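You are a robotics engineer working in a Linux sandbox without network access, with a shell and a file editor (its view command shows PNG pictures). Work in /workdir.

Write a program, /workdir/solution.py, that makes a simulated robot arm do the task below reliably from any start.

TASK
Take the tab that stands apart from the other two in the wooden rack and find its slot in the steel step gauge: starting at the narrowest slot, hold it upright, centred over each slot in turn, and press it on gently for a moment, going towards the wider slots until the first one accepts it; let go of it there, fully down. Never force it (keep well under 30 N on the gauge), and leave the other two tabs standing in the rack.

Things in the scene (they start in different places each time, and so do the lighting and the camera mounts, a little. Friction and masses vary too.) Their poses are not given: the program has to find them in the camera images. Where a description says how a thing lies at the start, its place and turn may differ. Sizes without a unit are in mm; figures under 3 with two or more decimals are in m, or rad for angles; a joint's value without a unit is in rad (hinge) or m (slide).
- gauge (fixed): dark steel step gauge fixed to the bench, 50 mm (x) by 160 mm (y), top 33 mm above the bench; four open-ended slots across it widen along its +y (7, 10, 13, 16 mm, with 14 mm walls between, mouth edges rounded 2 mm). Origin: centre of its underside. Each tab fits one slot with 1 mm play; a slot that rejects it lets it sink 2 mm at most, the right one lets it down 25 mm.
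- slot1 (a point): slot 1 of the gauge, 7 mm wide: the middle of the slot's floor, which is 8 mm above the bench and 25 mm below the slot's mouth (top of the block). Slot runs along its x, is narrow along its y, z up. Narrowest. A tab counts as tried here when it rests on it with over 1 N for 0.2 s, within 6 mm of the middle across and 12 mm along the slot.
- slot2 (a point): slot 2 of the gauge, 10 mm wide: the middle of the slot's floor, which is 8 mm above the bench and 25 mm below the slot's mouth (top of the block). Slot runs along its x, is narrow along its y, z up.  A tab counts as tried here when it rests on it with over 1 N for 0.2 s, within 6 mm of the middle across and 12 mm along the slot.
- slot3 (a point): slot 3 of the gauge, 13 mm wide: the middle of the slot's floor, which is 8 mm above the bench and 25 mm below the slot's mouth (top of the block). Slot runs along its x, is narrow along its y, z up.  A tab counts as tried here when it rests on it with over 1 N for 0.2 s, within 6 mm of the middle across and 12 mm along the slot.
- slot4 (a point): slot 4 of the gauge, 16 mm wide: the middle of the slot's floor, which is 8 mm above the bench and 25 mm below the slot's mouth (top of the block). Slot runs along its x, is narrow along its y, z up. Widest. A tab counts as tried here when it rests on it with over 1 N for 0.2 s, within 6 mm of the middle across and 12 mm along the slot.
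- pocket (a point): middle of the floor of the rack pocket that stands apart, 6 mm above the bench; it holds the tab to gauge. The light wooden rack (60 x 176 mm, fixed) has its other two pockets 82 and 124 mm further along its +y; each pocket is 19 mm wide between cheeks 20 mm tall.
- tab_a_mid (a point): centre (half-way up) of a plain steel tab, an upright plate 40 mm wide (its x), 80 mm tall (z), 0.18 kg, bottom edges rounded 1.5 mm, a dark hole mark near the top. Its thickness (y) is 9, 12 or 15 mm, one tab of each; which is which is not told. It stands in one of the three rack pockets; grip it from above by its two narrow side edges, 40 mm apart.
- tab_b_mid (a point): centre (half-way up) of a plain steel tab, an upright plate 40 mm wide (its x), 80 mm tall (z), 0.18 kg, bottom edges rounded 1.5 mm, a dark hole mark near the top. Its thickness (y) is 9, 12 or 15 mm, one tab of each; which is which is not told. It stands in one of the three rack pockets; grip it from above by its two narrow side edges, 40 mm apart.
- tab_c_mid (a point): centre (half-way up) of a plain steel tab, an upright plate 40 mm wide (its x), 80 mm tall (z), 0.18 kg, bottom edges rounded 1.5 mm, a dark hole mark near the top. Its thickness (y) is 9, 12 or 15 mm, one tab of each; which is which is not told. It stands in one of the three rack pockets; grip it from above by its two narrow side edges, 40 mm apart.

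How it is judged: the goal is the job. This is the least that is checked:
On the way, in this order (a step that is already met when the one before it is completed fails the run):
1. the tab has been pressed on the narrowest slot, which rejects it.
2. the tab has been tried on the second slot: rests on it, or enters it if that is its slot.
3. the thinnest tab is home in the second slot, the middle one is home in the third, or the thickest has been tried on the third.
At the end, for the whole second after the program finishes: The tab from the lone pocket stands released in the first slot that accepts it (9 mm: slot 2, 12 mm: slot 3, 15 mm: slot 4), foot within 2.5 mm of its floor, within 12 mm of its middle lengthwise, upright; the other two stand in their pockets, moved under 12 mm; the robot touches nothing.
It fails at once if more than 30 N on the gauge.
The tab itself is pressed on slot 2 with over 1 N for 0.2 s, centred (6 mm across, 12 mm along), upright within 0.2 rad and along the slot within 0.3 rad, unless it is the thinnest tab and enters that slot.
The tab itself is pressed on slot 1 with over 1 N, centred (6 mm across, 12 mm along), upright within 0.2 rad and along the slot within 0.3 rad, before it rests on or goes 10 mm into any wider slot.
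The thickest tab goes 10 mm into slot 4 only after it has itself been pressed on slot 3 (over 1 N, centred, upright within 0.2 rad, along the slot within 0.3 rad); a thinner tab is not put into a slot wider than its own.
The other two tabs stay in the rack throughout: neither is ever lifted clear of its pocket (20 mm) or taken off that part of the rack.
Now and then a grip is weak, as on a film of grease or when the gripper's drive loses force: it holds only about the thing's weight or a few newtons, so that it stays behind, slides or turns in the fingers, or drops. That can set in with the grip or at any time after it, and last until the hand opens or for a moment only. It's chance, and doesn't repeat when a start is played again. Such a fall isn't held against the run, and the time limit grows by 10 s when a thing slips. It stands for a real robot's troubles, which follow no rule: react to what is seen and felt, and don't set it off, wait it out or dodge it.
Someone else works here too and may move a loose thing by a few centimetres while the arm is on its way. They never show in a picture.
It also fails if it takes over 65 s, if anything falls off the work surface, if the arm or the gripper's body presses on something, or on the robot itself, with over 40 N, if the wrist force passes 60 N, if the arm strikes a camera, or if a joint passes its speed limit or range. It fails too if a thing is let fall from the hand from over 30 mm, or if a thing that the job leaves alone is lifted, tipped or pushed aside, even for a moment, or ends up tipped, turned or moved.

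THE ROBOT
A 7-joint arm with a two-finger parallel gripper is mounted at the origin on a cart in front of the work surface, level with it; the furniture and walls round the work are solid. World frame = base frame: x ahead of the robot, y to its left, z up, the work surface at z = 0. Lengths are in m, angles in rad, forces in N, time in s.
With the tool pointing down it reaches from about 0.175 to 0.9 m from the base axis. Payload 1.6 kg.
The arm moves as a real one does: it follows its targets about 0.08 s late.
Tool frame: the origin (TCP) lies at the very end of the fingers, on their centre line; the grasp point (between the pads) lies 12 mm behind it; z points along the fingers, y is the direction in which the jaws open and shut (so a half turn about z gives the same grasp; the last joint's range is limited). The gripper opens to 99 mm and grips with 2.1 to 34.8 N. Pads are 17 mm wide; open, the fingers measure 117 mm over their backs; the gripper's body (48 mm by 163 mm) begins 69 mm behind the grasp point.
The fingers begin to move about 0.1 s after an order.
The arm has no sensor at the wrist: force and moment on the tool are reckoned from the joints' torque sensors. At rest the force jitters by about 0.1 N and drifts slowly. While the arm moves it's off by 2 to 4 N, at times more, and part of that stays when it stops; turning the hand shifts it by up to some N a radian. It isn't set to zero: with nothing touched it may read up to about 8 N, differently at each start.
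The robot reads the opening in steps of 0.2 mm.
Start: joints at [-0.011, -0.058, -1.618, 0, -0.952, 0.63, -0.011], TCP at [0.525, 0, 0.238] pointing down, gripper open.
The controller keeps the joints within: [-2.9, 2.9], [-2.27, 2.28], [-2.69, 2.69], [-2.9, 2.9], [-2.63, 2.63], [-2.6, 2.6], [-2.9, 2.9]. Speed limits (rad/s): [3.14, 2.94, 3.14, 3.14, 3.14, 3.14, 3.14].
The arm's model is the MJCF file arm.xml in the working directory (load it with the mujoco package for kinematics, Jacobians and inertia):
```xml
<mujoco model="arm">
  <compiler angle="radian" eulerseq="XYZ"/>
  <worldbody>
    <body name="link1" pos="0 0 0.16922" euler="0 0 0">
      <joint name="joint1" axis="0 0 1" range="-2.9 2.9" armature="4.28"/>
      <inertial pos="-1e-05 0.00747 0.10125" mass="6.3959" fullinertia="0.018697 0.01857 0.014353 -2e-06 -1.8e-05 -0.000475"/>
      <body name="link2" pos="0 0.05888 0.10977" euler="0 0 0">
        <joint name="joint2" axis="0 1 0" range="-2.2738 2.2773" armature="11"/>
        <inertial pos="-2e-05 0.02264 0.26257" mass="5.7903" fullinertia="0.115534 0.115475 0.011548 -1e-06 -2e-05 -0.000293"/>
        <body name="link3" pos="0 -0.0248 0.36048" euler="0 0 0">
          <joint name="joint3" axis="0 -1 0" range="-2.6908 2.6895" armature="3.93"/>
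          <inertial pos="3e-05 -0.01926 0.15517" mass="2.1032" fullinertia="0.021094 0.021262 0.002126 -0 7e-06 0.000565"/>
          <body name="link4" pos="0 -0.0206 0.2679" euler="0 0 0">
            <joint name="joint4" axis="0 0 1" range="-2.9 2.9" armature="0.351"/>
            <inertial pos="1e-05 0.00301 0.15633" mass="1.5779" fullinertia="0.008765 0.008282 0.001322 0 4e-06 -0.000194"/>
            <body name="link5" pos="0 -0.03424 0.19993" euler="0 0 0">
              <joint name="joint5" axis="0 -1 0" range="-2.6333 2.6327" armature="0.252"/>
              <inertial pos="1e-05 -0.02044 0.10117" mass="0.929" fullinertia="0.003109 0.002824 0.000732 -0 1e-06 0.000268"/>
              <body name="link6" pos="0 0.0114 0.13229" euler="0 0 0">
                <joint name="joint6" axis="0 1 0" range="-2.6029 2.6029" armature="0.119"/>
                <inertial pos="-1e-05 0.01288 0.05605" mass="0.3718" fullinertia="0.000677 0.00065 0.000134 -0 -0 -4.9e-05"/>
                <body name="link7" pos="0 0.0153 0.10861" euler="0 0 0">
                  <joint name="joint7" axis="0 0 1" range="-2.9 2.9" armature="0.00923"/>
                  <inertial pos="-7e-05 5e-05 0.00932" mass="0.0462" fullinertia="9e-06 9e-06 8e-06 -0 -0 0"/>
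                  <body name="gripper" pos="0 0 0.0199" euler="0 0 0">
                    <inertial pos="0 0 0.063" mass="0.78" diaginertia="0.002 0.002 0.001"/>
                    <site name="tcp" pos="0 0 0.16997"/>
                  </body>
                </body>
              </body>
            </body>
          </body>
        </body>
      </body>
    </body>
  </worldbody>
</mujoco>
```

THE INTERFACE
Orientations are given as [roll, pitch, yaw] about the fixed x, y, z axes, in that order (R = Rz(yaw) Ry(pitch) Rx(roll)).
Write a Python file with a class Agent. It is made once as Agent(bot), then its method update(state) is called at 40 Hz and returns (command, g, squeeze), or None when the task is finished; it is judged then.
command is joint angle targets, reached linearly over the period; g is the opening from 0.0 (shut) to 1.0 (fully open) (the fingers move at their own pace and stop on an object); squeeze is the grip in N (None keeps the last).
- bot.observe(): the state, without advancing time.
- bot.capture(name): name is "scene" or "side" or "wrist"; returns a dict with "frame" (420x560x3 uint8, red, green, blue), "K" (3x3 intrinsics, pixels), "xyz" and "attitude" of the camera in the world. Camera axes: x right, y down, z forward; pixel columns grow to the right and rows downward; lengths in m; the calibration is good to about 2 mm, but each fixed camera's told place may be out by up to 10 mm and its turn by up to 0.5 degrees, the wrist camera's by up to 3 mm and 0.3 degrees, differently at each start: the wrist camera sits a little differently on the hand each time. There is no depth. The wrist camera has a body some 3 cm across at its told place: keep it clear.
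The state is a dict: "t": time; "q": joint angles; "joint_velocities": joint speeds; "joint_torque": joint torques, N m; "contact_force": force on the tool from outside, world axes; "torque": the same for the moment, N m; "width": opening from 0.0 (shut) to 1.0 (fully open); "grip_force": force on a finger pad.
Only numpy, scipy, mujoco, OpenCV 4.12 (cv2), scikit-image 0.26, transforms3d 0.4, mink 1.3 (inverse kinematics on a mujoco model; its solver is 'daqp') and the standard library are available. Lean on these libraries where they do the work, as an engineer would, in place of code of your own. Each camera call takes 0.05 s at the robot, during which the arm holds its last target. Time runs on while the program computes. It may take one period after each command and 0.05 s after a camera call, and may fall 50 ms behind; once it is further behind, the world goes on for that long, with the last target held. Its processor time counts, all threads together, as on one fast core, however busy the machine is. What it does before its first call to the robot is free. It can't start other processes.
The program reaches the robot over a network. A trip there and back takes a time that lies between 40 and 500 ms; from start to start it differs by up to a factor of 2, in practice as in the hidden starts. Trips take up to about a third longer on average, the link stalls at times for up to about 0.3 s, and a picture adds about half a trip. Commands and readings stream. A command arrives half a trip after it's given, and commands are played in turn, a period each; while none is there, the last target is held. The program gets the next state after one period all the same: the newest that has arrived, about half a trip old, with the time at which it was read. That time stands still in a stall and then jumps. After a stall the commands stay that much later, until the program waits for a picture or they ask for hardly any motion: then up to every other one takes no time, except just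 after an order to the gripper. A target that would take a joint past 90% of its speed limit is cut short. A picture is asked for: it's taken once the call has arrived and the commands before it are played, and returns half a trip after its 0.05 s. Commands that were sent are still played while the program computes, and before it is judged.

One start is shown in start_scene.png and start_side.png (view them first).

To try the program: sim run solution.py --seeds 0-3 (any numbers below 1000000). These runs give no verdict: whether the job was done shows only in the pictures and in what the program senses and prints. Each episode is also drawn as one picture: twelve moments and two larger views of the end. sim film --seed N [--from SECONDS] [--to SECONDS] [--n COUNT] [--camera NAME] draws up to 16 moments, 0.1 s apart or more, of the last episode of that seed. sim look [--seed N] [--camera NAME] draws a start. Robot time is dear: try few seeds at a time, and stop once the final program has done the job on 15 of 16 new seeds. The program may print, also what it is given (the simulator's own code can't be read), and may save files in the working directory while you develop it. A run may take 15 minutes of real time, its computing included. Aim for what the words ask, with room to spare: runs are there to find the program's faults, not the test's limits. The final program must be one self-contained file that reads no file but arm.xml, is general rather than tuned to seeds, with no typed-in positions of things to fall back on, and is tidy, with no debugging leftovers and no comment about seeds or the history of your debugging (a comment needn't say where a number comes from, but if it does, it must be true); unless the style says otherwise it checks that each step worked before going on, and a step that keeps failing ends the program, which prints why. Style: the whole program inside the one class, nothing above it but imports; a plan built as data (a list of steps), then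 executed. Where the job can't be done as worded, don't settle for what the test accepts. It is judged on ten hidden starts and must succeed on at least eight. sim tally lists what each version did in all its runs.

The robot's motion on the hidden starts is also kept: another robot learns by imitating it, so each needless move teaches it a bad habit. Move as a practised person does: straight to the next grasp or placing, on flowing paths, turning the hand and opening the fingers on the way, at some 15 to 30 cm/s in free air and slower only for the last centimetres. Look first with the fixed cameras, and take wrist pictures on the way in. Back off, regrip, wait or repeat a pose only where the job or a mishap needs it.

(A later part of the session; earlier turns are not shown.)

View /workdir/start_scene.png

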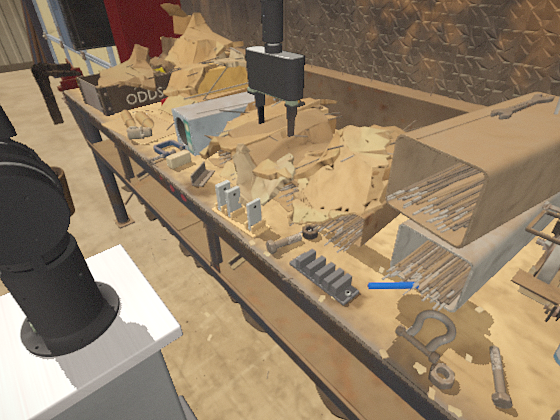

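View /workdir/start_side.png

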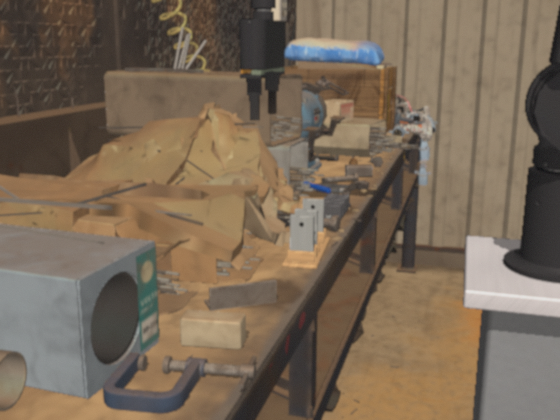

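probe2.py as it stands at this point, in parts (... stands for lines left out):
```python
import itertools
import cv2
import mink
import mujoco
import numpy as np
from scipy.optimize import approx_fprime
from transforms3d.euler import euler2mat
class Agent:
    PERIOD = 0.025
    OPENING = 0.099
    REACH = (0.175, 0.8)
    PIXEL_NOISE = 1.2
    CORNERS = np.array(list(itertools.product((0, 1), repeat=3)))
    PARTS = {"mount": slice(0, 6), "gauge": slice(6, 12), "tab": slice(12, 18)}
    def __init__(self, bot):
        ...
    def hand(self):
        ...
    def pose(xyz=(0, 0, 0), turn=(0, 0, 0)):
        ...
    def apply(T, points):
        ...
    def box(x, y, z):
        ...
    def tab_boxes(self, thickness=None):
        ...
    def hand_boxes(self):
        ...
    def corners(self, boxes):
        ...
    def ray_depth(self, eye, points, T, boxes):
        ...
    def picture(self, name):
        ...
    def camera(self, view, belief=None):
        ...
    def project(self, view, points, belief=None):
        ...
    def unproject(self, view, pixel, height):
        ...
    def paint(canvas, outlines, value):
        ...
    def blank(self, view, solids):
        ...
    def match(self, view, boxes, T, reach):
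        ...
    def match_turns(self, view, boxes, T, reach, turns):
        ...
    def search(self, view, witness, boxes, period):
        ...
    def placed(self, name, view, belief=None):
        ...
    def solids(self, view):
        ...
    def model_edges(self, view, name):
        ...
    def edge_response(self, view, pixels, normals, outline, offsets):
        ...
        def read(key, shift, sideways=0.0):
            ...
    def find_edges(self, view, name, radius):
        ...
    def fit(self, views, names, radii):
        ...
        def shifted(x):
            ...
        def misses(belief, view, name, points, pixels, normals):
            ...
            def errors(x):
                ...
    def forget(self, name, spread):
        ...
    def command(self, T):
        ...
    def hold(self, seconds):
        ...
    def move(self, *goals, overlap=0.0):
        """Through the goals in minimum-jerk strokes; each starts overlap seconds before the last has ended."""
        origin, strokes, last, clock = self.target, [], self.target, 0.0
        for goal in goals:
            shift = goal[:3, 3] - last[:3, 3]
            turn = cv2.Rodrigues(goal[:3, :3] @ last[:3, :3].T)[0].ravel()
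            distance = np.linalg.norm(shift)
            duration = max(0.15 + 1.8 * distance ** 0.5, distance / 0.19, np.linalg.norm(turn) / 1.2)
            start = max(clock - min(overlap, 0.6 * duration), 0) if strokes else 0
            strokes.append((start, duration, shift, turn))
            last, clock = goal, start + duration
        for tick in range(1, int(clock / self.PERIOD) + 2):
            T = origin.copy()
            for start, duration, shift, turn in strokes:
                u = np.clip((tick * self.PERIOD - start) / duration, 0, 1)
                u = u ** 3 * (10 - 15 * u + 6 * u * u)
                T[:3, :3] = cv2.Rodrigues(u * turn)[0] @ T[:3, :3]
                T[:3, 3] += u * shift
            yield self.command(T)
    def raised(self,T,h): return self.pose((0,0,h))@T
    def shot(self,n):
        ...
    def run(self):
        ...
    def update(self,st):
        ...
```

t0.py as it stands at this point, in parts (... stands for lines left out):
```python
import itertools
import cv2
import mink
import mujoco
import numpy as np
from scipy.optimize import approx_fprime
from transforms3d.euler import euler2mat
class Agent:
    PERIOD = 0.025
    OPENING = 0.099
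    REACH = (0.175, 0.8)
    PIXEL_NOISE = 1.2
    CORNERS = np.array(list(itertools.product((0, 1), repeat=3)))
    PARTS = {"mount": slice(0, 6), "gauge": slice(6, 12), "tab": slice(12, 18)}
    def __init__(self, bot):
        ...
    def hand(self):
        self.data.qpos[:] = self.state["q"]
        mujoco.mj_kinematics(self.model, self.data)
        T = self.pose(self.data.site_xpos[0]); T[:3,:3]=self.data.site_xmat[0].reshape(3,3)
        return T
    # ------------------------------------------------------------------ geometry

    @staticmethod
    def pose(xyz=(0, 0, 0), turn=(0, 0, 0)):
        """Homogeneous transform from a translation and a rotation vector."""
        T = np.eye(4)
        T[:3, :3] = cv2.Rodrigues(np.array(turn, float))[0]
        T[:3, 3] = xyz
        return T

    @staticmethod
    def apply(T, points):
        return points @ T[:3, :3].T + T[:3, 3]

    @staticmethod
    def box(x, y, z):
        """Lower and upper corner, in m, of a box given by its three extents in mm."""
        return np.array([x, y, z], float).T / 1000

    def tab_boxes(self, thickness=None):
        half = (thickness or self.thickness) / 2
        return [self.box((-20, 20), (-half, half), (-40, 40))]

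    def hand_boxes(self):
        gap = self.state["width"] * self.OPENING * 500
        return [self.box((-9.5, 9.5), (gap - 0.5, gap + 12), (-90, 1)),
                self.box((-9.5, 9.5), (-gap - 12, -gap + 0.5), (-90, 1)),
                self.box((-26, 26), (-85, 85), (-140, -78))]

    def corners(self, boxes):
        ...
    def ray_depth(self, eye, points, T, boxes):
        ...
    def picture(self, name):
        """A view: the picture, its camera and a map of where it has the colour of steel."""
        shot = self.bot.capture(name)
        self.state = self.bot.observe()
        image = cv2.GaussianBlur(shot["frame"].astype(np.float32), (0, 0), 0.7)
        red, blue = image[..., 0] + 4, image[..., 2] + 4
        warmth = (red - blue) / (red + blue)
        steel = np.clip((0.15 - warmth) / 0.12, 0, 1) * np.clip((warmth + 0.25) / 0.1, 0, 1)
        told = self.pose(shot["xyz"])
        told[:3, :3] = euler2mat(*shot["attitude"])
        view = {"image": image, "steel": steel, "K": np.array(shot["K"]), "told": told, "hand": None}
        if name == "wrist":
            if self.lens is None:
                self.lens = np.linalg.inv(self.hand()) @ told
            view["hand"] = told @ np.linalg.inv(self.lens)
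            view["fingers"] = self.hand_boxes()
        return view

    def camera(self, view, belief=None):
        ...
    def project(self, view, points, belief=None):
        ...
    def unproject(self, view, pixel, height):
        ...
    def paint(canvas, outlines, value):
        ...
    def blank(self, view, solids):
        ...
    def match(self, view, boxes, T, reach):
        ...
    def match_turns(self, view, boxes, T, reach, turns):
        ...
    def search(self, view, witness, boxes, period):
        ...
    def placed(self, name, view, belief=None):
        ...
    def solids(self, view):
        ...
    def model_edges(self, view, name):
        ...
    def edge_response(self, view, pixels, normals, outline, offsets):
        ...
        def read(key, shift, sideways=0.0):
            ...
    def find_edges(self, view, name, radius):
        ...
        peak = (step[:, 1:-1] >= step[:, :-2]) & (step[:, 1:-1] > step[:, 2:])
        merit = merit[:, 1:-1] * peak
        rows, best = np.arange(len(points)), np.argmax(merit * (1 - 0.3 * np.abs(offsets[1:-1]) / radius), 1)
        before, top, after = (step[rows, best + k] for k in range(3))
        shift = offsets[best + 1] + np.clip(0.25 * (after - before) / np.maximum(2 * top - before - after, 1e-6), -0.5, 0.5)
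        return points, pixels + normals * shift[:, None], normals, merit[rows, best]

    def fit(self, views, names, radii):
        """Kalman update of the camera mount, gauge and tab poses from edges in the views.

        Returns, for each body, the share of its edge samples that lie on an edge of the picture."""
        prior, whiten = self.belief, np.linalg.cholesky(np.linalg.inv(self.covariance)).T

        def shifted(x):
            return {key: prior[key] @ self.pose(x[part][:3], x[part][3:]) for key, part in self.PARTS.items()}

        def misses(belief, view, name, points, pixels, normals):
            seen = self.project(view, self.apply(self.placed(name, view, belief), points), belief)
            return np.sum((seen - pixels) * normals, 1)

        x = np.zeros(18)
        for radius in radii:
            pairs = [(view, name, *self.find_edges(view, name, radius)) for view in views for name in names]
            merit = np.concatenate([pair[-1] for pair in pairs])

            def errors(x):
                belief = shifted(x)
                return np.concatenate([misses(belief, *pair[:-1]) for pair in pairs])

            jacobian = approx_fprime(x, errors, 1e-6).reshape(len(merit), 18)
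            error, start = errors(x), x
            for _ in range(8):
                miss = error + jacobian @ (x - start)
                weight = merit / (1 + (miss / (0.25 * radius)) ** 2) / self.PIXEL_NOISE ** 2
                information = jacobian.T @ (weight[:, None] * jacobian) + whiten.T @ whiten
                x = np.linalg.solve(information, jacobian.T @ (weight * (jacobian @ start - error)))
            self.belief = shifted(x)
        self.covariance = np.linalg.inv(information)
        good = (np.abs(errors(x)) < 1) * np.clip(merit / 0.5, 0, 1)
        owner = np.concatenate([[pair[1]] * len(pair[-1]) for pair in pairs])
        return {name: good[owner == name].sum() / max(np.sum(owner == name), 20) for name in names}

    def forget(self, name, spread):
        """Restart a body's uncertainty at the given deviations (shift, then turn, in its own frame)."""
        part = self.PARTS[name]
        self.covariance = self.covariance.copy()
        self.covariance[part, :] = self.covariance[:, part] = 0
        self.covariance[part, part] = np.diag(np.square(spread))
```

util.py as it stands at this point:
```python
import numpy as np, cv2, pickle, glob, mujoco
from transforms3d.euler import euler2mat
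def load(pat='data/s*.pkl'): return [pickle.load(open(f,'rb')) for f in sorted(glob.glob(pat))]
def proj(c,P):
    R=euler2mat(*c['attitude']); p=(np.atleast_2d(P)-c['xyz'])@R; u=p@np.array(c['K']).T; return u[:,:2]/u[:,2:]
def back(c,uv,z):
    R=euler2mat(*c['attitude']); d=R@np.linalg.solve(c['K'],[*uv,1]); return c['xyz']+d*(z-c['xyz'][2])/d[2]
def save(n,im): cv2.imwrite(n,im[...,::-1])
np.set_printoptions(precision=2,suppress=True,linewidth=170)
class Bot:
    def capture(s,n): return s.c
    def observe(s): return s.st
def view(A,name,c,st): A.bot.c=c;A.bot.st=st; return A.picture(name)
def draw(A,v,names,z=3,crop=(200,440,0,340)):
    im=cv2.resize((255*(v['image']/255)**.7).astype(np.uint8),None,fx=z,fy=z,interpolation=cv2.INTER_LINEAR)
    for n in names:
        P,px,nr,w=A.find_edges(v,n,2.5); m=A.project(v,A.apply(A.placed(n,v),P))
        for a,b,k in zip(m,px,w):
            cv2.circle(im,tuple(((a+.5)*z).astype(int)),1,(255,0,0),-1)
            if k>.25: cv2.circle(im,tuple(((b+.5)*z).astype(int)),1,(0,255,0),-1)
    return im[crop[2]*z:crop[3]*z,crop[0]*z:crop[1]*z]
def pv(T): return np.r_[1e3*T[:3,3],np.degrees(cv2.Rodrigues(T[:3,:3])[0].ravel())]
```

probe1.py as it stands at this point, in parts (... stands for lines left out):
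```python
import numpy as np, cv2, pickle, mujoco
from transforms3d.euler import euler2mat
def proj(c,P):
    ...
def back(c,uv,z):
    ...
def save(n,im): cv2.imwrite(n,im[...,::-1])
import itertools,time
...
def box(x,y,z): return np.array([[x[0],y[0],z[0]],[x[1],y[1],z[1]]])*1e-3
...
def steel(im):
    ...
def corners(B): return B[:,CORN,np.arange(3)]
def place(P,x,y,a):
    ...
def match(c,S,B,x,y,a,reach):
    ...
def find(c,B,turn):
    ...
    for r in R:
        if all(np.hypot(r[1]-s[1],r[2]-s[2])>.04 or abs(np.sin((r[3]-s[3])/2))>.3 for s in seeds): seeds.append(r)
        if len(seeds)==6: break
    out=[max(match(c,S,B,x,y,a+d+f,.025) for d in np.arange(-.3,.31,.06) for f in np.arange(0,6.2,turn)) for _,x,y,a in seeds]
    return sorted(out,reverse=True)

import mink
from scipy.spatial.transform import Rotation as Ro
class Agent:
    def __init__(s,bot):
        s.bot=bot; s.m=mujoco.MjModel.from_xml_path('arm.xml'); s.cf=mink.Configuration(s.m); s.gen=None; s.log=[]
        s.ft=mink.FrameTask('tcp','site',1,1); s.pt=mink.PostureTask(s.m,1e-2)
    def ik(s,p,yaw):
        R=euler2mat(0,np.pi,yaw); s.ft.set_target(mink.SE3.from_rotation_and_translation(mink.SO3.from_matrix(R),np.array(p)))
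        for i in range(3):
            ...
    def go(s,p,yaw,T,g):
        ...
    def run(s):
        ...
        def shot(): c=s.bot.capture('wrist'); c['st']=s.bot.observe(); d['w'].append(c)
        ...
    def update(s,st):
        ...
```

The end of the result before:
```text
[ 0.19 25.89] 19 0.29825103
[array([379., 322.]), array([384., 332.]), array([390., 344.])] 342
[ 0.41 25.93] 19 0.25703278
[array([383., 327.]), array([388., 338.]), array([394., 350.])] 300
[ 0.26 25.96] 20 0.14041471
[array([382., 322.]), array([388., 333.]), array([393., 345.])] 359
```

```bash
cd /workdir; cat > solution.py <<'E'
import itertools

import cv2
import mink
import mujoco
import numpy as np
from scipy.optimize import approx_fprime
from transforms3d.euler import euler2mat


class Agent:
    """Takes the lone tab from the rack and tries it in the step gauge, narrowest slot first.

    Poses are 4x4 transforms; the tab's frame is at its centre. The belief holds the wrist camera's
    mounting error, the gauge's pose and the tab's pose (in the hand's frame while it is held).
    A step is a generator of robot commands. One that fails raises RuntimeError(why, remedy).
    """

    PERIOD = 0.025
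    OPENING = 0.099
    REACH = (0.175, 0.8)
    ATTEMPTS = 4

    SLOT_WIDTHS = (7, 10, 13, 16)  # mm
    SLOT_MIDDLES = (-0.0405, -0.018, 0.0075, 0.036)
    GAUGE_TOP, SLOT_FLOOR, POCKET_FLOOR = 0.033, 0.008, 0.006
    THICKNESSES = (9, 12, 15)  # mm
    HALF_HEIGHT = 0.04
    HOLE_HEIGHT = 0.026  # the hole mark, above the tab's centre

    SQUEEZE = 20.0
    PRESS_FORCE = 7.0
    CARRY_HEIGHT = 0.048  # of the tab's foot

    PIXEL_NOISE = 1.2
    CORNERS = np.array(list(itertools.product((0, 1), repeat=3)))
    PARTS = {"mount": slice(0, 6), "gauge": slice(6, 12), "tab": slice(12, 18)}

    # ------------------------------------------------------------------ the plan and its execution

    def __init__(self, bot):
        cv2.setNumThreads(1)
        self.bot = bot
        self.trials = [(self.try_slot, slot) for slot in range(4)] + [(self.release,)]
        self.plan = [(self.survey,), (self.approach,), (self.grip,), (self.lift,), (self.carry,)] + self.trials
        # A remedy is followed by the trials still to do; "again" just repeats the step that failed.
        self.remedies = {
            "loose": [(self.set_down,), (self.regrip,), (self.lift,), (self.carry,)],
            "lost": [(self.back_off,), (self.seek,), (self.close_in,), (self.grip,), (self.lift,), (self.carry,)],
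        }

        model = mujoco.MjModel.from_xml_path("arm.xml")
        self.arm, self.measured_arm = mink.Configuration(model), mink.Configuration(model)
        self.reach_task = mink.FrameTask("tcp", "site", 1, 1)
        self.posture_task = mink.PostureTask(model, 1e-2)
        self.limits = [mink.ConfigurationLimit(model, min_distance_from_limits=0.05)]

        walls = -58 + np.cumsum([0] + [14 + width for width in self.SLOT_WIDTHS])
        self.gauge_boxes = [self.box((-25, 25), (-80, 80), (0, 8))]
        self.gauge_boxes += [self.box((-25, 25), (y, y + 14), (8, 33)) for y in walls]
        self.trio_boxes = [self.box((-20, 20), (y - 6, y + 6), (24, 86)) for y in (0, 82, 124)]
        self.cheek_boxes = [self.box((-24, 24), (y, y + 6), (0, 27)) for y in (-15, 9)]

        self.belief = {name: np.eye(4) for name in self.PARTS}
        self.covariance = np.eye(18)
        self.forget("mount", [0.002] * 3 + [0.003] * 3)
        self.random = np.random.default_rng(0)
        self.state = self.target = self.lens = self.rack = self.lost_at = None
        self.opening, self.thickness, self.slot = self.OPENING, 12, 0
        self.held = self.loose = self.seated = self.gauge_measured = False
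        self.commands = self.execute()

    def update(self, state):
        self.state = state
        return next(self.commands, None)

    def execute(self):
        self.arm.update(self.state["q"])
        self.target = self.hand()
        steps, failures = list(self.plan), {}
        while steps:
            action, *arguments = step = steps[0]
            try:
                yield from action(*arguments)
                steps.pop(0)
            except RuntimeError as fault:
                why, remedy = fault.args
                failures[step] = failures.get(step, 0) + 1
                print(f"{self.state['t']:.1f} s, {action.__name__}: {why}")
                if remedy is None or failures[step] >= self.ATTEMPTS:
                    print(f"Giving up: {why}.")
                    return
                if remedy != "again":
                    steps = self.remedies[remedy] + [s for s in steps if s in self.trials]
        print(f"Done: the {self.thickness} mm tab stands in slot {self.slot + 1}.")

    # ------------------------------------------------------------------ steps

    def survey(self):
        """Find the gauge and the rack with the fixed cameras."""
        scene, side = self.picture("scene"), self.picture("side")
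        gauge_score, self.belief["gauge"] = self.search(scene, side, self.gauge_boxes, np.pi)
        rack_score, self.rack = self.search(scene, side, self.trio_boxes, 2 * np.pi)
        if min(gauge_score, rack_score) < 0.7:
            raise RuntimeError("the gauge or the rack cannot be seen", "again")
        yield self.command(self.target)

    def approach(self):
        """Come over the lone tab and measure its place and thickness with the wrist camera."""
        standing = self.pose((0, 0, self.POCKET_FLOOR + self.HALF_HEIGHT))
        self.opening = 0.07
        yield from self.move(self.raised(self.facing(self.rack, 2.5) @ standing @ self.grasp(), 0.068))
        view = self.picture("wrist")
        clear = self.blank(view, [(view["hand"], view["fingers"])])
        options = []
        for thickness in self.THICKNESSES:
            exposed = [self.box((-20, 20), (-thickness / 2, thickness / 2), (26, 86))]
            _, T = self.match_turns(clear, exposed, self.rack, 0.04, np.linspace(-0.18, 0.18, 9))
            options.append((self.facing(T @ standing), thickness))
        if self.best_fit(view, options, [0.004, 0.004, 1e-4, 0.003, 0.003, 0.05]) < 0.5:
            self.lost_at = self.rack[:3, 3]
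            raise RuntimeError("the tab is not standing in its pocket", "lost")
        self.rack[:2, 3] = self.belief["tab"][:2, 3]

    def grip(self):
        """Go down astride the tab and close on its narrow edges."""
        goal = self.belief["tab"] @ self.grasp(self.belief["tab"])
        above = goal @ self.pose((0, 0, -0.045))
        yield from self.move(above, goal, overlap=0.25)
        yield from self.close()

    def lift(self):
        """Lift the tab clear and see that it came along, firmly and in the usual grasp."""
        lowest = self.apply(self.target @ self.belief["tab"], self.corners(self.tab_boxes()))[..., 2].min()
        yield from self.move(self.raised(self.target, max(self.CARRY_HEIGHT - lowest, 0.015)))
        self.check_grasp(self.picture("wrist"), self.THICKNESSES)
        if self.loose or self.askew():
            raise RuntimeError("the tab has slipped or sits askew in the fingers", "loose")

    def carry(self):
        """Bring the tab over the next slot and measure the gauge against it."""
        yield from self.move(self.holding(self.over_slot(self.CARRY_HEIGHT)))
        view = self.picture("wrist")
        self.check_grasp(view)
        if not self.gauge_measured:
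            self.measure_gauge(view)
        if np.linalg.norm((self.holding(self.over_slot(self.CARRY_HEIGHT)) - self.target)[:2, 3]) > 0.03:
            raise RuntimeError("the slot is further off than it seemed from afar", "again")

    def try_slot(self, slot):
        """Press the tab on a slot; if it goes in, follow it down to the floor."""
        if self.seated:
            return
        self.slot = slot
        excess = self.thickness - self.SLOT_WIDTHS[slot]
        rest = self.GAUGE_TOP - (0.001 if excess < 3 else 0)  # a near fit sinks into the rounded mouth
        start = self.holding(self.over_slot(rest + 0.0022))
        if self.foot()[2] < self.GAUGE_TOP + 0.005:
            up = self.GAUGE_TOP + 0.007 - self.foot()[2]
            yield from self.move(self.raised(self.target, up), self.raised(start, 0.005), start, overlap=0.17)
        else:
            yield from self.move(self.raised(start, 0.005), start, overlap=0.2)
        pressed = yield from self.press([rest, self.SLOT_FLOOR] if excess < 0 else [rest])
        self.check_grasp(self.picture("wrist"))
        across, along, height = self.foot_in_slot()
        centred = abs(across) < 0.003 and abs(along) < 0.008 and self.lean() < 0.07
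        self.seated = centred and height < self.SLOT_FLOOR + 0.002
        if self.seated:
            print(f"Slot {slot + 1} accepts the tab.")
        elif self.loose:
            yield from self.straighten()
            yield from self.regrip()
            raise RuntimeError(f"the tab slipped in the fingers at slot {slot + 1}", "again")
        elif not (pressed and centred) or height < self.GAUGE_TOP - 0.004 or excess < 0:
            raise RuntimeError(f"the tab did not bear squarely on slot {slot + 1}", "again")
        else:
            print(f"Slot {slot + 1} rejects the tab.")

    def release(self):
        """Let go, withdraw, and see that the tab stayed down in its slot."""
        self.let_go(0.06)
        yield from self.until(lambda: self.width() > 0.048, "the fingers do not open")
        yield from self.move(self.raised(self.target, 0.07))
        view = self.picture("wrist")
        seated = self.over_slot(self.SLOT_FLOOR)
        if self.best_fit(view, [(seated, self.thickness)], [0.003, 0.001, 0.001, 0.02, 0.005, 0.02]) < 0.5:
            self.seated, self.lost_at = False, seated[:3, 3]
            raise RuntimeError("the tab did not stay in its slot", None)

    # ------------------------------------------------------------------ steps for mishaps

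    def set_down(self):
        """Stand the tab in its pocket, where it can be gripped afresh."""
        def over_pocket(height):
            return self.holding(self.facing(self.rack) @ self.pose((0, 0, height + self.HALF_HEIGHT)))

        route = [over_pocket(self.POCKET_FLOOR + 0.003)]
        if np.linalg.norm((route[0] - self.target)[:2, 3]) > 0.008 or self.lean() > 0.1:
            yield from self.move(self.raised(self.target, 0.04), *self.swing(over_pocket(0.07)), overlap=0.3)
            self.check_grasp(self.picture("wrist"))
            route = [over_pocket(0.035), over_pocket(self.POCKET_FLOOR + 0.003)]
        yield from self.move(*route, overlap=0.15)
        yield from self.press([self.POCKET_FLOOR])
        self.check_grasp(self.picture("wrist"))

    def straighten(self):
        """Ease off and bring the tab upright about its foot, so that it can stand unheld for a moment."""
        for _ in range(self.ATTEMPTS):
            if self.lean() < 0.04:
                return
            upright = self.over_slot(0)
            upright[:3, 3] = self.foot(self.hand()) + (0, 0, self.HALF_HEIGHT + 0.0005)
            yield from self.move(self.holding(upright))
            self.check_grasp(self.picture("wrist"))
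        raise RuntimeError("the tab keeps turning in the fingers", "again")

    def regrip(self):
        """Open a little and take the standing tab again in the usual grasp."""
        self.let_go(0.048)
        yield from self.hold(0.1)
        yield from self.move(self.belief["tab"] @ self.grasp())
        yield from self.close()
        self.check_grasp(self.picture("wrist"))
        self.loose = False

    def back_off(self):
        """Let go of whatever is left in the fingers and rise clear."""
        self.let_go(0.09)
        yield from self.hold(0.2)
        yield from self.move(self.raised(self.target, max(0.12 - self.target[2, 3], 0.01)))

    def seek(self):
        """Look down round the place where the tab was lost."""
        upright = self.pose(turn=(0, 0, self.yaw(self.facing(self.rack))))
        for offset in (-0.03, 0.05, -0.11):
            lookout = self.pose((*self.lost_at[:2], 0.15)) @ upright @ self.pose((0, offset, 0)) @ self.grasp()
            yield from self.move(*self.swing(lookout), overlap=0.3)
            view = self.picture("wrist")
            options = self.hunt(view, self.fallen_poses(view), [0.002, 0.002, 0.002, 0.08, 0.04, 0.06])
            if self.best_fit(view, options, [0.003] * 3 + [0.08] * 3) > 0.6:
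                return
        raise RuntimeError("the tab cannot be found", None)

    def close_in(self):
        """Line up with the tab as it lies, and measure it again from close by."""
        T = self.belief["tab"]
        over = T @ self.pose(turn=(0, 0, np.pi))
        if T[2, 2] < np.cos(0.6):
            self.belief["tab"] = T if T[2, 1] < 0 else over
        else:
            self.belief["tab"] = self.facing(T)
        self.opening = 0.065
        goal = self.belief["tab"] @ self.grasp(self.belief["tab"])
        yield from self.move(*self.swing(goal @ self.pose((0, 0, -0.07))), overlap=0.3)
        view = self.picture("wrist")
        spread = [0.002, 0.002, 0.002, 0.05, 0.03, 0.03]
        options = self.hunt(view, self.jitter(self.belief["tab"][None], spread, 600), spread)
        if self.best_fit(view, options, spread) < 0.5:
            self.lost_at = T[:3, 3]
            raise RuntimeError("the tab is not where it seemed to be", "lost")

    # ------------------------------------------------------------------ the hand and what it holds

    def hand(self):
        self.measured_arm.update(self.state["q"])
        return self.measured_arm.get_transform_frame_to_world("tcp", "site").as_matrix()

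    def width(self):
        return self.state["width"] * self.OPENING

    def grasp(self, tab=None):
        """The hand's pose in the tab's frame: from the top, camera on the +y side, pads over its centre.

        The hand tilts only part of the way with a tab that has fallen over (on to its +y face)."""
        extra = 0 if tab is None else max(np.arccos(np.clip(tab[2, 2], -1, 1)) - 0.6, 0)
        sink = np.sin(extra) * (self.thickness / 2000 - 0.0065)
        down = self.pose((0, sink, -0.002), np.pi * np.array([1, -1, 0]) / np.sqrt(2))
        down[:3, :3] = self.pose(turn=(extra, 0, 0))[:3, :3] @ down[:3, :3]
        return down

    def facing(self, T, limit=np.pi / 2):
        """T or its half turn about z, whichever the hand can take within limit of its present turn."""
        return T if -T[:3, 1] @ self.target[:3, 0] > np.cos(limit) else T @ self.pose(turn=(0, 0, np.pi))

    def over_slot(self, height):
        """The tab's pose when upright over the present slot with its foot at this height."""
        return self.facing(self.belief["gauge"] @ self.pose((0, self.SLOT_MIDDLES[self.slot], height + self.HALF_HEIGHT)))

    def holding(self, tab):
        """The hand's pose that puts the held tab at this pose."""
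        return tab @ np.linalg.inv(self.belief["tab"])

    def foot(self, hand=None):
        hand = self.target if hand is None else hand
        return self.apply(hand @ self.belief["tab"], np.array([0, 0, -self.HALF_HEIGHT]))

    def foot_in_slot(self):
        along, across, height = self.apply(np.linalg.inv(self.belief["gauge"]), self.foot(self.hand()))
        return across - self.SLOT_MIDDLES[self.slot], along, height

    def lean(self):
        return np.arccos(min((self.hand() @ self.belief["tab"])[2, 2], 1))

    def askew(self):
        shift, turn = self.gap(self.belief["tab"], np.linalg.inv(self.grasp()))
        return shift > 0.012 or turn > 0.25

    def close(self):
        self.opening = 0
        yield from self.until(lambda: self.width() < 0.042, "the fingers do not close")
        yield from self.hold(0.05)
        if self.width() < 0.036:
            self.lost_at = self.belief["tab"][:3, 3]
            raise RuntimeError("the fingers closed on nothing", "lost")
        # The jaws centre the tab and square it to themselves.
        T = np.linalg.inv(self.hand()) @ self.belief["tab"]
        squaring = np.cross(T[:3, 0], (0, -1, 0))
        T[:3, :3], T[1, 3] = self.pose(turn=squaring)[:3, :3] @ T[:3, :3], 0
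        self.belief["tab"], self.held, self.loose = T, True, False
        self.forget("tab", [0.0005, 0.001, 0.001, 0.01, 0.005, 0.005])

    def let_go(self, opening):
        if self.held:
            self.belief["tab"] = self.hand() @ self.belief["tab"]
        self.held, self.opening = False, opening

    def check_grasp(self, view, thicknesses=None):
        """Measure the tab in the fingers, and note whether it has slipped."""
        before = self.belief["tab"]
        options = [(before, thickness) for thickness in thicknesses or [self.thickness]]
        quality = self.best_fit(view, options, [0.0003, 0.0005, 0.0005, 0.006, 0.003, 0.003])
        if quality < 0.8:
            spread = [0.0002, 0.001, 0.001, 0.03, 0.003, 0.003]
            options = self.hunt(view, view["hand"] @ self.slipped_poses(), spread)
            options = [(np.linalg.inv(view["hand"]) @ T, thickness) for T, thickness in options]
            quality = self.best_fit(view, options + [(before, self.thickness)], spread)
        if quality < 0.5:
            self.lost_at = view["hand"][:3, 3]
            raise RuntimeError("the tab is not to be seen in the fingers", "lost")
        shift, turn = self.gap(before, self.belief["tab"])
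        self.loose |= shift > 0.002 or turn > 0.05

    def measure_gauge(self, view):
        """Fit the gauge to a wrist picture, whichever way round it is."""
        clear = self.blank(view, [(view["hand"], view["fingers"]), (self.placed("tab", view), self.tab_boxes())])
        _, T = self.match_turns(clear, self.gauge_boxes, self.belief["gauge"], 0.03, np.linspace(-0.18, 0.18, 13))
        options = [(T @ self.pose(turn=(0, 0, a)), self.thickness) for a in (0, np.pi)]
        if self.best_fit(view, options, [0.004, 0.004, 1e-4, 1e-4, 1e-4, 0.03], "gauge") < 0.6:
            raise RuntimeError("the gauge is not where it seemed to be", "again")
        self.gauge_measured = True

    # ------------------------------------------------------------------ motion

    def command(self, T):
        """The order that takes the hand to pose T; also watches over the grip."""
        if self.held and self.width() < 0.034:
            self.lost_at = self.hand()[:3, 3]
            raise RuntimeError("the tab has left the fingers", "lost")
        self.reach_task.set_target(mink.SE3.from_matrix(T))
        for _ in range(2):
            posture = self.arm.q
            posture[3] *= 0.95
            self.posture_task.set_target(posture)
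            tasks = [self.reach_task, self.posture_task]
            self.arm.integrate_inplace(mink.solve_ik(self.arm, tasks, 1, "daqp", 1e-8, limits=self.limits), 1)
        if np.linalg.norm(self.reach_task.compute_error(self.arm)) > 0.01:
            raise RuntimeError("the pose is out of the arm's reach", None)
        self.target = T
        return self.arm.q, self.opening / self.OPENING, self.SQUEEZE

    def hold(self, seconds):
        for _ in range(round(seconds / self.PERIOD)):
            yield self.command(self.target)

    def until(self, condition, why):
        for _ in range(round(2 / self.PERIOD)):
            if condition():
                return
            yield self.command(self.target)
        raise RuntimeError(why, "again" if self.opening else "lost")

    def move(self, *goals, overlap=0.0):
        """Through the goals in minimum-jerk strokes; each starts overlap seconds before the last has ended."""
        origin = last = self.target
        strokes, clock = [], 0.0
        for goal in goals:
            shift = goal[:3, 3] - last[:3, 3]
            turn = cv2.Rodrigues(goal[:3, :3] @ last[:3, :3].T)[0].ravel()
            distance, angle = np.linalg.norm(shift), np.linalg.norm(turn)
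            duration = max(0.15 + 2 * distance ** 0.5, distance / 0.19, 0.15 + 0.9 * angle ** 0.5, angle / 1.1)
            start = max(clock - min(overlap, 0.6 * duration), 0)
            strokes.append((start, duration, shift, turn))
            last, clock = goal, start + duration
        resting = self.state["contact_force"]
        for tick in range(1, int(clock / self.PERIOD) + 2):
            T = origin.copy()
            for start, duration, shift, turn in strokes:
                u = np.clip((tick * self.PERIOD - start) / duration, 0, 1)
                u = u ** 3 * (10 - 15 * u + 6 * u * u)
                T[:3, :3] = cv2.Rodrigues(u * turn)[0] @ T[:3, :3]
                T[:3, 3] += u * shift
            force = self.state["contact_force"]
            if min(np.linalg.norm(force), np.linalg.norm(force - resting)) > 18:
                self.target = self.hand()
                self.lost_at = self.target[:3, 3]
                raise RuntimeError("the hand has met something", "again" if self.held else "lost")
            yield self.command(T)

    def swing(self, goal):
        """Goals that bring the hand round to a pose on the side away from the last joint's stop."""
        def heading(T):
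            return np.angle((T[1, 1] - 1j * T[0, 1]) / (T[0, 3] + 1j * T[1, 3]))

        here, there = heading(self.target), heading(goal)
        if abs(there - here) < 2:
            return [goal]
        x, y, z = (self.target[:3, 3] + goal[:3, 3]) / 2
        half_way = self.pose((x, y, max(z, 0.16)), (0, 0, np.arctan2(y, x) + (here + there) / 2))
        return [half_way @ self.pose(turn=(0, np.pi, 0)), goal]

    def press(self, levels):
        """Lower the tab until it bears with a gentle force; returns False if nothing resists it.

        It creeps where its foot may meet one of the given levels. The target never leads the
        measured height by much, which bounds the force however late the readings are."""
        free, speed, bearing = self.state["contact_force"][2], 0.0, 0.0
        for _ in range(round(6 / self.PERIOD)):
            height, aim = self.foot(self.hand())[2], self.foot()[2]
            force = self.state["contact_force"][2] - free
            clear = all(not -0.002 < height - level < 0.001 for level in levels)
            if clear and force < 3:
                free += 0.2 * force
            bearing = bearing + self.PERIOD if force > 0.65 * self.PRESS_FORCE else 0
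            if bearing > 0.2 or height < levels[-1] - 0.003:
                return bearing > 0.2
            sliding = levels[-1] + 0.002 < aim and height < levels[0] - 0.002 and force < 3
            wanted = 0.025 if sliding else np.clip(0.0006 * (self.PRESS_FORCE - force), 0, 0.005)
            speed = min(wanted, speed + 0.004)
            room = aim - (height - (0.006 if sliding else 0.0022))
            yield self.command(self.raised(self.target, -np.clip(room, 0, speed * self.PERIOD)))
        return False

    # ------------------------------------------------------------------ geometry

E
python - <<'E'
v=open('vision.txt').read().split('\n',2)[2]
v=v.replace('''    def tab_boxes(self, thickness=None):
        half = (thickness or self.thickness) / 2
        return [self.box((-20, 20), (-half, half), (-40, 40))]
''','''    @staticmethod
    def yaw(T):
        return np.arctan2(T[1, 0], T[0, 0])

    @staticmethod
    def gap(A, B):
        """Distance and angle between two poses."""
        return np.linalg.norm((A - B)[:3, 3]), np.linalg.norm(cv2.Rodrigues(A[:3, :3].T @ B[:3, :3])[0])

    def raised(self, T, height):
        return self.pose((0, 0, height)) @ T

    def tab_boxes(self):
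        return [self.box((-20, 20), (-self.thickness / 2, self.thickness / 2), (-40, 40))]
''')
v=v.replace('''        gap = self.state["width"] * self.OPENING * 500
        return [self.box((-9.5, 9.5), (gap - 0.5, gap + 12), (-90, 1)),
                self.box((-9.5, 9.5), (-gap - 12, -gap + 0.5), (-90, 1)),
                self.box((-26, 26), (-85, 85), (-140, -78))]''','''        inner = self.width() * 500 + 1.5
        return [self.box((-9, 9), (inner, inner + 10), (-90, 1)),
                self.box((-9, 9), (-inner - 10, -inner), (-90, 1)),
                self.box((-24, 24), (-85, 85), (-140, -85))]''')
v='\n'.join(l for l in v.split('\n') if '#DBG' not in l)
v=v.replace('''    def fit(self, views, names, radii):
        """Kalman update of the camera mount, gauge and tab poses from edges in the views.

        Returns, for each body, the share of its edge samples that lie on an edge of the picture."""''','@@')
a,b=v.split('@@'); b=b[b.index('    def forget'):]
v=a+'''    def fit(self, view, name):
        """Robust Kalman update of the belief from a body's edges in the view.

        Returns the share of its edge samples that then lie on an edge of the picture."""
        prior, prior_information = self.belief, np.linalg.inv(self.covariance)
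        x = np.zeros(18)

        def shifted(x):
            return {key: prior[key] @ self.pose(x[part][:3], x[part][3:]) for key, part in self.PARTS.items()}

        def errors(x):
            belief = shifted(x)
            seen = self.project(view, self.apply(self.placed(name, view, belief), points), belief)
            return np.sum((seen - pixels) * normals, 1)

        for radius in (5, 3, 2):
            points, pixels, normals, merit = self.find_edges(view, name, radius)
            if len(points) < 20:
                return 0.0
            start, error, jacobian = x, errors(x), approx_fprime(x, errors, 1e-6)
            for _ in range(8):
                miss = error + jacobian @ (x - start)
                weight = merit / (1 + (miss / (0.25 * radius)) ** 2) / self.PIXEL_NOISE ** 2
                information = jacobian.T @ (weight[:, None] * jacobian) + prior_information
                x = np.linalg.solve(information, jacobian.T @ (weight * (jacobian @ start - error)))
            self.belief = shifted(x)
        self.covariance = np.linalg.inv(information)
        return np.mean((np.abs(errors(x)) < 1) * np.clip(merit / 0.5, 0, 1))

    def best_fit(self, view, options, spread, name="tab"):
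        """Fit a body from each (pose, tab thickness) option; adopt the best unless it is poor. Returns its quality."""
        before = (self.belief, self.covariance, self.thickness)
        results = [(0.0, before)]
        for T, thickness in options:
            self.belief, self.covariance, self.thickness = {**before[0], name: T}, before[1], thickness
            self.forget(name, spread)
            results.append((self.fit(view, name), (self.belief, self.covariance, thickness)))
        quality, best = max(results, key=lambda result: result[0])
        self.belief, self.covariance, self.thickness = best if quality >= 0.5 else before
        return quality

'''+b
v=v.rstrip()+'''

    # ------------------------------------------------------------------ finding a tab that has moved

    def slipped_poses(self):
        """Poses in the hand that the tab can take by sliding and turning between the pads."""
        slides = itertools.product(np.arange(-0.008, 0.0081, 0.002), np.arange(-0.02, 0.036, 0.002))
        shifts = np.array([self.pose((x, 0, z)) for x, z in slides])
        turns = np.array([self.pose(turn=(0, a, 0)) for a in np.arange(-1.2, 1.21, 0.08)])
        return (shifts[:, None] @ turns @ np.linalg.inv(self.grasp())).reshape(-1, 4, 4)

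    def fallen_poses(self, view):
        """Poses of a tab that has come to rest: leaning in its pocket, or with its hole mark on a dark spot."""
        poses = [self.rack @ self.pose((x, -0.012 * a, self.POCKET_FLOOR + 0.005 * abs(a)), (-a, 0, 0))
                 @ self.pose((0, 0, self.HALF_HEIGHT))
                 for x in np.arange(-0.012, 0.013, 0.004) for a in np.arange(-0.5, 0.51, 0.05)]
        grey = view["image"].mean(2)
        disc = cv2.getStructuringElement(cv2.MORPH_ELLIPSE, (21, 21))
        around = cv2.morphologyEx(grey, cv2.MORPH_CLOSE, disc)
        on_steel = cv2.blur(view["steel"], (21, 21)) > 0.6
        _, _, stats, spots = cv2.connectedComponentsWithStats(((grey < 0.55 * around) & on_steel).astype(np.uint8))
        spots = spots[(stats[:, 4] > 12) & (stats[:, 2:4].max(1) < 20)]
        turns = np.array([euler2mat(tilt, 0, yaw) for tilt in np.arange(0, 1.9, np.pi / 16)
                          for yaw in np.arange(0, 2 * np.pi, np.pi / 18)])
        holes = turns @ (0, self.thickness / 2000, self.HOLE_HEIGHT)
        lowest = (turns @ self.corners(self.tab_boxes())[0].T)[:, 2].min(1)
        for spot, support in itertools.product(spots[:8], (0, self.GAUGE_TOP)):
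            batch = np.tile(np.eye(4), (len(turns), 1, 1))
            batch[:, :3, :3] = turns
            batch[:, :3, 3] = self.unproject(view, spot, (support - lowest + holes[:, 2])[:, None]) - holes
            poses.extend(batch)
        poses = np.array(poses)
        others = self.apply(self.rack, self.corners(self.trio_boxes[1:]).mean(1))
        return poses[np.linalg.norm(poses[:, None, :2, 3] - others[:, :2], axis=2).min(1) > 0.03]

    def jitter(self, poses, spread, count):
        noise = self.random.normal(size=(len(poses) * count, 6)) * spread
        steps = np.tile(np.eye(4), (len(noise), 1, 1))
        steps[:, :3, :3], steps[:, :3, 3] = Rotation.from_rotvec(noise[:, 3:]).as_matrix(), noise[:, :3]
        return np.repeat(poses, count, 0) @ steps

    def hunt(self, view, poses, spread):
        """Narrow many world poses of the tab down to a few options whose edges run along the picture's."""
        # Edge directions as complex numbers of twice the angle, so that light-dark equals dark-light.
        logarithm = np.log(view["image"] + 8)
        gradient = cv2.Sobel(logarithm, -1, 1, 0) + 1j * cv2.Sobel(logarithm, -1, 0, 1)
        field = (gradient ** 2).sum(2)
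        field *= cv2.dilate(view["steel"], np.ones((5, 5))) / (np.abs(field) + 0.15)
        field = cv2.GaussianBlur(field.real, (0, 0), 1.5) + 1j * cv2.GaussianBlur(field.imag, (0, 0), 1.5)
        field[[0, -1]] = field[:, [0, -1]] = 0
        box, eye = self.tab_boxes()[0], self.camera(view)[:3, 3]
        pairs = np.array([p for p in itertools.combinations(range(8), 2) if p[0] ^ p[1] in (1, 2, 4)])
        sides = self.CORNERS[pairs].sum(1) - 1

        def scores(poses):
            turns, places = poses[:, :3, :3], poses[:, :3, 3]
            local_eye = np.einsum("nij,ni->nj", turns, eye - places)
            visible = (local_eye[:, None] * sides > box[1]).any(2)
            pixels = self.project(view, self.corners([box])[0] @ turns.transpose(0, 2, 1) + places[:, None])
            pixels = pixels[..., 0] + 1j * pixels[..., 1]
            run = pixels[:, pairs[:, 1]] - pixels[:, pairs[:, 0]]
            at = pixels[:, pairs[:, 0], None] + run[..., None] * np.linspace(0.1, 0.9, 5) + (0.5 + 0.5j)
            found = field[at.imag.astype(int).clip(0, field.shape[0] - 1), at.real.astype(int).clip(0, field.shape[1] - 1)]
            length = np.abs(run) + 1e-6
            agreement = -(found.mean(2) * np.conj(run / length) ** 2).real
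            return (agreement * length * visible).sum(1) / (length * visible).sum(1).clip(1) ** 0.8

        poses = poses[np.argsort(-scores(poses))[:40]]
        for scale in (1, 0.6, 0.35):
            brood = self.jitter(poses, scale * np.array(spread), 30).reshape(-1, 30, 4, 4)
            brood[:, 0] = poses
            merit = scores(brood.reshape(-1, 4, 4)).reshape(-1, 30)
            poses = brood[np.arange(len(brood)), merit.argmax(1)][np.argsort(-merit.max(1))]
        return [(T, self.thickness) for T in poses[:5]]
'''
s=open('solution.py').read()+v
s=s.replace("from transforms3d.euler","from scipy.spatial.transform import Rotation\nfrom transforms3d.euler")
s=s.replace("""        scene, side = self.picture("scene"), self.picture("side")
""","""        scene, side = self.picture("scene"), self.picture("side")
        self.lens = np.linalg.inv(self.hand()) @ self.picture("wrist")["told"]
""").replace("""        if name == "wrist":
            if self.lens is None:
                self.lens = np.linalg.inv(self.hand()) @ told
""","""        if name == "wrist" and self.lens is not None:
""")
open('solution.py','w').write(s)
E
cat > wrap.txt <<'E'

import pickle,time
np.set_printoptions(precision=2,suppress=True,linewidth=170)
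def pv(T): return np.r_[1e3*T[:3,3],np.degrees(cv2.Rodrigues(T[:3,:3])[0].ravel())]
Base=Agent
class Agent(Base):
    def __init__(s,bot):
        s.rec=[];s.log=[];s.step=None;s.t0=0;s.fired=None;super().__init__(bot)
    def best_fit(s,view,options,spread,name='tab'):
        pre=(dict(s.belief),s.covariance,s.thickness)
        q=super().best_fit(view,options,spread,name)
        T=s.belief[name]
        if name=='tab' and s.held: T=s.grasp()@T
        print(f"   {s.state['t']:.1f} fit {name} n={len(options)} q={q:.2f} th={s.thickness}",pv(T),pv(s.belief['mount'])[:3])
        s.rec.append(dict(view=view,name=name,pre=pre,belief=dict(s.belief),held=s.held,th=s.thickness,rack=s.rack,q=q,t=s.state['t'],options=options,spread=spread))
        return q
    def press(s,l):
        f0=s.state['contact_force'][2];t=s.state['t'];r=yield from super().press(l)
        print(f"   {s.state['t']:.1f} press {r} {s.state['t']-t:.1f}s df={s.state['contact_force'][2]-f0:.1f}",1e3*np.array(s.foot_in_slot()));return r
    def update(s,st):
        r=super().update(st)
        if r is None:
            pickle.dump((s.rec,s.log),open(f'data/r{time.time():.3f}_{TAG}.pkl','wb'));return None
        s.log.append((st,s.target,s.hand()))
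        return inject(s,st,r)
E
cat > mk.sh <<'E'
#!/bin/bash
# mk.sh tag inject-file
(cat solution.py wrap.txt; echo "TAG='$1'"; if [ -n "$2" ]; then cat $2; else echo "def inject(s,st,r): return r"; fi) > dev.py
E
chmod +x mk.sh; ./mk.sh n; sim run dev.py --seeds 6-9
```

```text
seed 6: ran (18.25 s, 0.64 s of it while the program computed)
  peaks (forces smoothed over 0.04 s; joint_speed as a share of its limit): {'wrist_N': 12.46, 'joint_speed': 0.6}
  printed:
       2.8 fit tab n=3 q=0.62 th=15 [490.22  52.45  46.     0.     0.02  10.45] [ 0.09  0.77 -1.54]
       4.8 fit tab n=3 q=0.70 th=12 [ 0.02  0.22 -0.37 -0.26  0.13  0.04] [-0.69  1.94  0.1 ]
       4.8 fit tab n=6 q=0.72 th=12 [-0.08  0.7   0.84 -0.52 -0.14  0.13] [-0.58  1.97  0.17]
       6.5 fit tab n=1 q=0.86 th=12 [-0.12  0.78  0.84 -0.38 -0.1   0.16] [-0.58  1.96  0.23]
       6.5 fit gauge n=2 q=0.86 th=12 [ 450.3  -187.14    0.01    0.      0.     -4.05] [-0.5   1.9   0.57]
       8.0 press True 0.8s df=11.4 [-0.18  0.27 34.12]
       8.2 fit tab n=1 q=0.82 th=12 [-0.11  0.76  0.65 -0.37 -0.09  0.17] [-0.53  1.86  0.53]
    Slot 1 rejects the tab.
       9.4 press True 0.6s df=6.4 [ 0.25  0.01 33.94]
       9.6 fit tab n=1 q=0.82 th=12 [-0.08  0.77  0.58 -0.18 -0.06  0.18] [-0.58  1.77  0.48]
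    Slot 2 rejects the tab.
       11.4 press True 1.1s df=14.6 [ 0.57  0.55 32.75]
       11.6 fit tab n=1 q=0.89 th=12 [ 0.01  0.64  0.45 -0.17 -0.04  0.2 ] [-0.63  1.71  0.39]
    11.6 s, try_slot: the tab did not bear squarely on slot 3
       13.2 press True 1.0s df=14.2 [ 0.51  0.62 32.65]
       13.4 fit tab n=1 q=0.88 th=12 [ 0.04  0.57  0.31 -0.22 -0.01  0.21] [-0.66  1.68  0.33]
    13.4 s, try_slot: the tab did not bear squarely on slot 3
       14.9 press True 1.0s df=11.4 [ 0.42  0.31 32.56]
       15.1 fit tab n=1 q=0.90 th=12 [ 0.08  0.5   0.19 -0.25  0.01  0.22] [-0.69  1.67  0.28]
    15.1 s, try_slot: the tab did not bear squarely on slot 3
       16.7 press True 1.0s df=9.5 [ 0.29  0.24 32.42]
       16.9 fit tab n=1 q=0.93 th=12 [ 0.1   0.46  0.11 -0.25  0.03  0.23] [-0.7   1.65  0.26]
    16.9 s, try_slot: the tab did not bear squarely on slot 3
    Giving up: the tab did not bear squarely on slot 3.
seed 7: ran (18.32 s, 0.7 s of it while the program computed)
  peaks (forces smoothed over 0.04 s; joint_speed as a share of its limit): {'wrist_N': 8.86, 'joint_speed': 0.65}
  printed:
       2.5 fit tab n=3 q=0.91 th=12 [438.55   3.85  46.    -0.01   0.    -2.36] [ 0.    0.02 -1.16]
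       4.5 fit tab n=3 q=0.74 th=12 [-0.03 -0.1  -0.62 -0.1   0.06  0.04] [ 1.16 -0.53 -1.55]
       4.5 fit tab n=6 q=0.76 th=12 [ 0.14 -0.3  -1.04 -0.06  0.1  -0.03] [ 1.24 -0.52 -1.42]
       6.4 fit tab n=1 q=0.82 th=12 [ 0.12 -0.29 -1.09 -0.06  0.15  0.  ] [ 1.21 -0.53 -1.48]
       6.4 fit gauge n=2 q=0.87 th=12 [ 495.95 -227.34    0.02    0.     -0.     -7.89] [ 1.31 -0.59 -1.07]
       8.3 press True 1.3s df=7.9 [-0.1   0.58 32.02]
       8.5 fit tab n=1 q=0.87 th=12 [ 0.13 -0.33 -1.35 -0.04  0.17  0.03] [ 1.29 -0.66 -1.11]
    Slot 1 rejects the tab.
       10.7 press True 1.4s df=10.3 [-0.89  0.73 30.88]
       10.9 fit tab n=1 q=0.94 th=12 [ 0.13 -0.33 -1.48 -0.09  0.19  0.04] [ 1.27 -0.67 -1.15]
    Slot 2 rejects the tab.
       15.5 press True 3.8s df=9.4 [-0.42  0.23  6.93]
       15.7 fit tab n=1 q=0.99 th=12 [ 0.15 -0.36 -1.52 -0.13  0.16  0.04] [ 1.29 -0.66 -1.17]
    Slot 3 accepts the tab.
       16.9 fit tab n=1 q=0.98 th=12 [ 497.11 -219.83   47.63   -0.01    0.01   -8.01] [ 1.29 -0.67 -1.19]
    Done: the 12 mm tab stands in slot 3.
seed 8: ran (17.83 s, 0.6 s of it while the program computed)
  peaks (forces smoothed over 0.04 s; joint_speed as a share of its limit): {'wrist_N': 9.29, 'joint_speed': 0.63}
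  printed:
       2.9 fit tab n=3 q=0.89 th=12 [470.48  31.91  46.    -0.01   0.02  16.63] [ 0.16  0.39 -1.06]
       4.9 fit tab n=3 q=0.82 th=12 [-0.03 -0.11 -0.62 -0.25  0.01  0.02] [ 1.36  0.06 -1.48]
       6.7 fit tab n=1 q=0.83 th=12 [-0.04 -0.04 -0.63 -0.15  0.    0.04] [ 1.4   0.06 -1.46]
       6.7 fit gauge n=2 q=0.98 th=12 [ 445.41 -239.55    0.02    0.      0.      7.83] [ 1.45 -0.04 -0.97]
       8.7 press True 1.4s df=12.1 [-1.01  0.77 32.32]
       8.8 fit tab n=1 q=0.88 th=12 [-0.02 -0.08 -0.96 -0.15  0.    0.05] [ 1.42 -0.12 -1.06]
    Slot 1 rejects the tab.
       10.9 press True 1.4s df=11.4 [-0.96  0.58 31.25]
       11.1 fit tab n=1 q=0.94 th=12 [-0.   -0.09 -1.08 -0.2   0.01  0.04] [ 1.39 -0.12 -1.12]
    Slot 2 rejects the tab.
       15.1 press True 3.1s df=8.9 [-0.48  0.08  7.27]
       15.2 fit tab n=1 q=1.00 th=12 [ 0.   -0.12 -1.12 -0.26  0.    0.06] [ 1.4  -0.12 -1.14]
    Slot 3 accepts the tab.
       16.4 fit tab n=1 q=1.00 th=12 [ 444.32 -232.06   47.47    0.11   -0.01    7.75] [ 1.4  -0.13 -1.18]
    Done: the 12 mm tab stands in slot 3.
seed 9: ran (22.15 s, 0.82 s of it while the program computed)
  peaks (forces smoothed over 0.04 s; joint_speed as a share of its limit): {'wrist_N': 12.57, 'joint_speed': 0.59}
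  printed:
       2.8 fit tab n=3 q=0.69 th=15 [472.94  70.13  46.     0.     0.02  14.07] [ 0.23  0.83 -1.81]
       4.8 fit tab n=3 q=0.92 th=9 [ 0.03  0.25 -0.48  0.03  0.12  0.03] [-0.84  2.74 -0.79]
       7.1 fit tab n=1 q=0.92 th=9 [ 0.02  0.34 -0.44  0.16  0.16  0.04] [-0.87  2.75 -0.67]
       7.1 fit gauge n=2 q=0.89 th=9 [ 464.62 -302.09    0.02    0.      0.      7.47] [-0.84  2.66 -0.25]
       8.6 press True 0.9s df=7.2 [-0.33  0.12 32.69]
       8.8 fit tab n=1 q=0.78 th=9 [ 0.    0.31 -0.62  0.12  0.19  0.06] [-0.85  2.63 -0.25]
       8.8 fit tab n=6 q=0.82 th=9 [ 0.11  0.3  -0.42 -0.04  0.03  0.12] [-0.82  2.61 -0.28]
    Slot 1 rejects the tab.
       10.6 press True 0.9s df=9.1 [-0.3   0.26 32.88]
       10.7 fit tab n=1 q=0.81 th=9 [ 0.08  0.31 -0.44 -0.03  0.08  0.14] [-0.84  2.6  -0.28]
    10.7 s, try_slot: the tab did not bear squarely on slot 2
       12.1 press True 0.8s df=8.3 [-0.21  0.21 32.88]
       12.3 fit tab n=1 q=0.78 th=9 [ 0.07  0.31 -0.45 -0.01  0.11  0.15] [-0.85  2.59 -0.28]
       12.3 fit tab n=6 q=0.97 th=9 [-0.28  0.93  0.73 -0.1   0.17 -0.07] [-0.86  2.55 -0.39]
    12.3 s, try_slot: the tab did not bear squarely on slot 2
       19.0 press False 6.0s df=14.5 [-0.38  0.36 34.04]
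       19.2 fit tab n=1 q=0.97 th=9 [-0.23  0.85  0.55 -0.01  0.17 -0.06] [-0.87  2.49 -0.46]
    19.2 s, try_slot: the tab did not bear squarely on slot 2
       20.6 press True 0.8s df=10.0 [-0.28  0.26 33.83]
       20.7 fit tab n=1 q=0.98 th=9 [-0.2   0.81  0.41  0.    0.16 -0.06] [-0.88  2.47 -0.5 ]
    20.7 s, try_slot: the tab did not bear squarely on slot 2
    Giving up: the tab did not bear squarely on slot 2.
seed 6 drawn, picture: /workdir/pics/film_17_6.png
seed 7 drawn, picture: /workdir/pics/film_17_7.png
seed 8 drawn, picture: /workdir/pics/film_17_8.png
seed 9 drawn, picture: /workdir/pics/film_17_9.png
4 run
```

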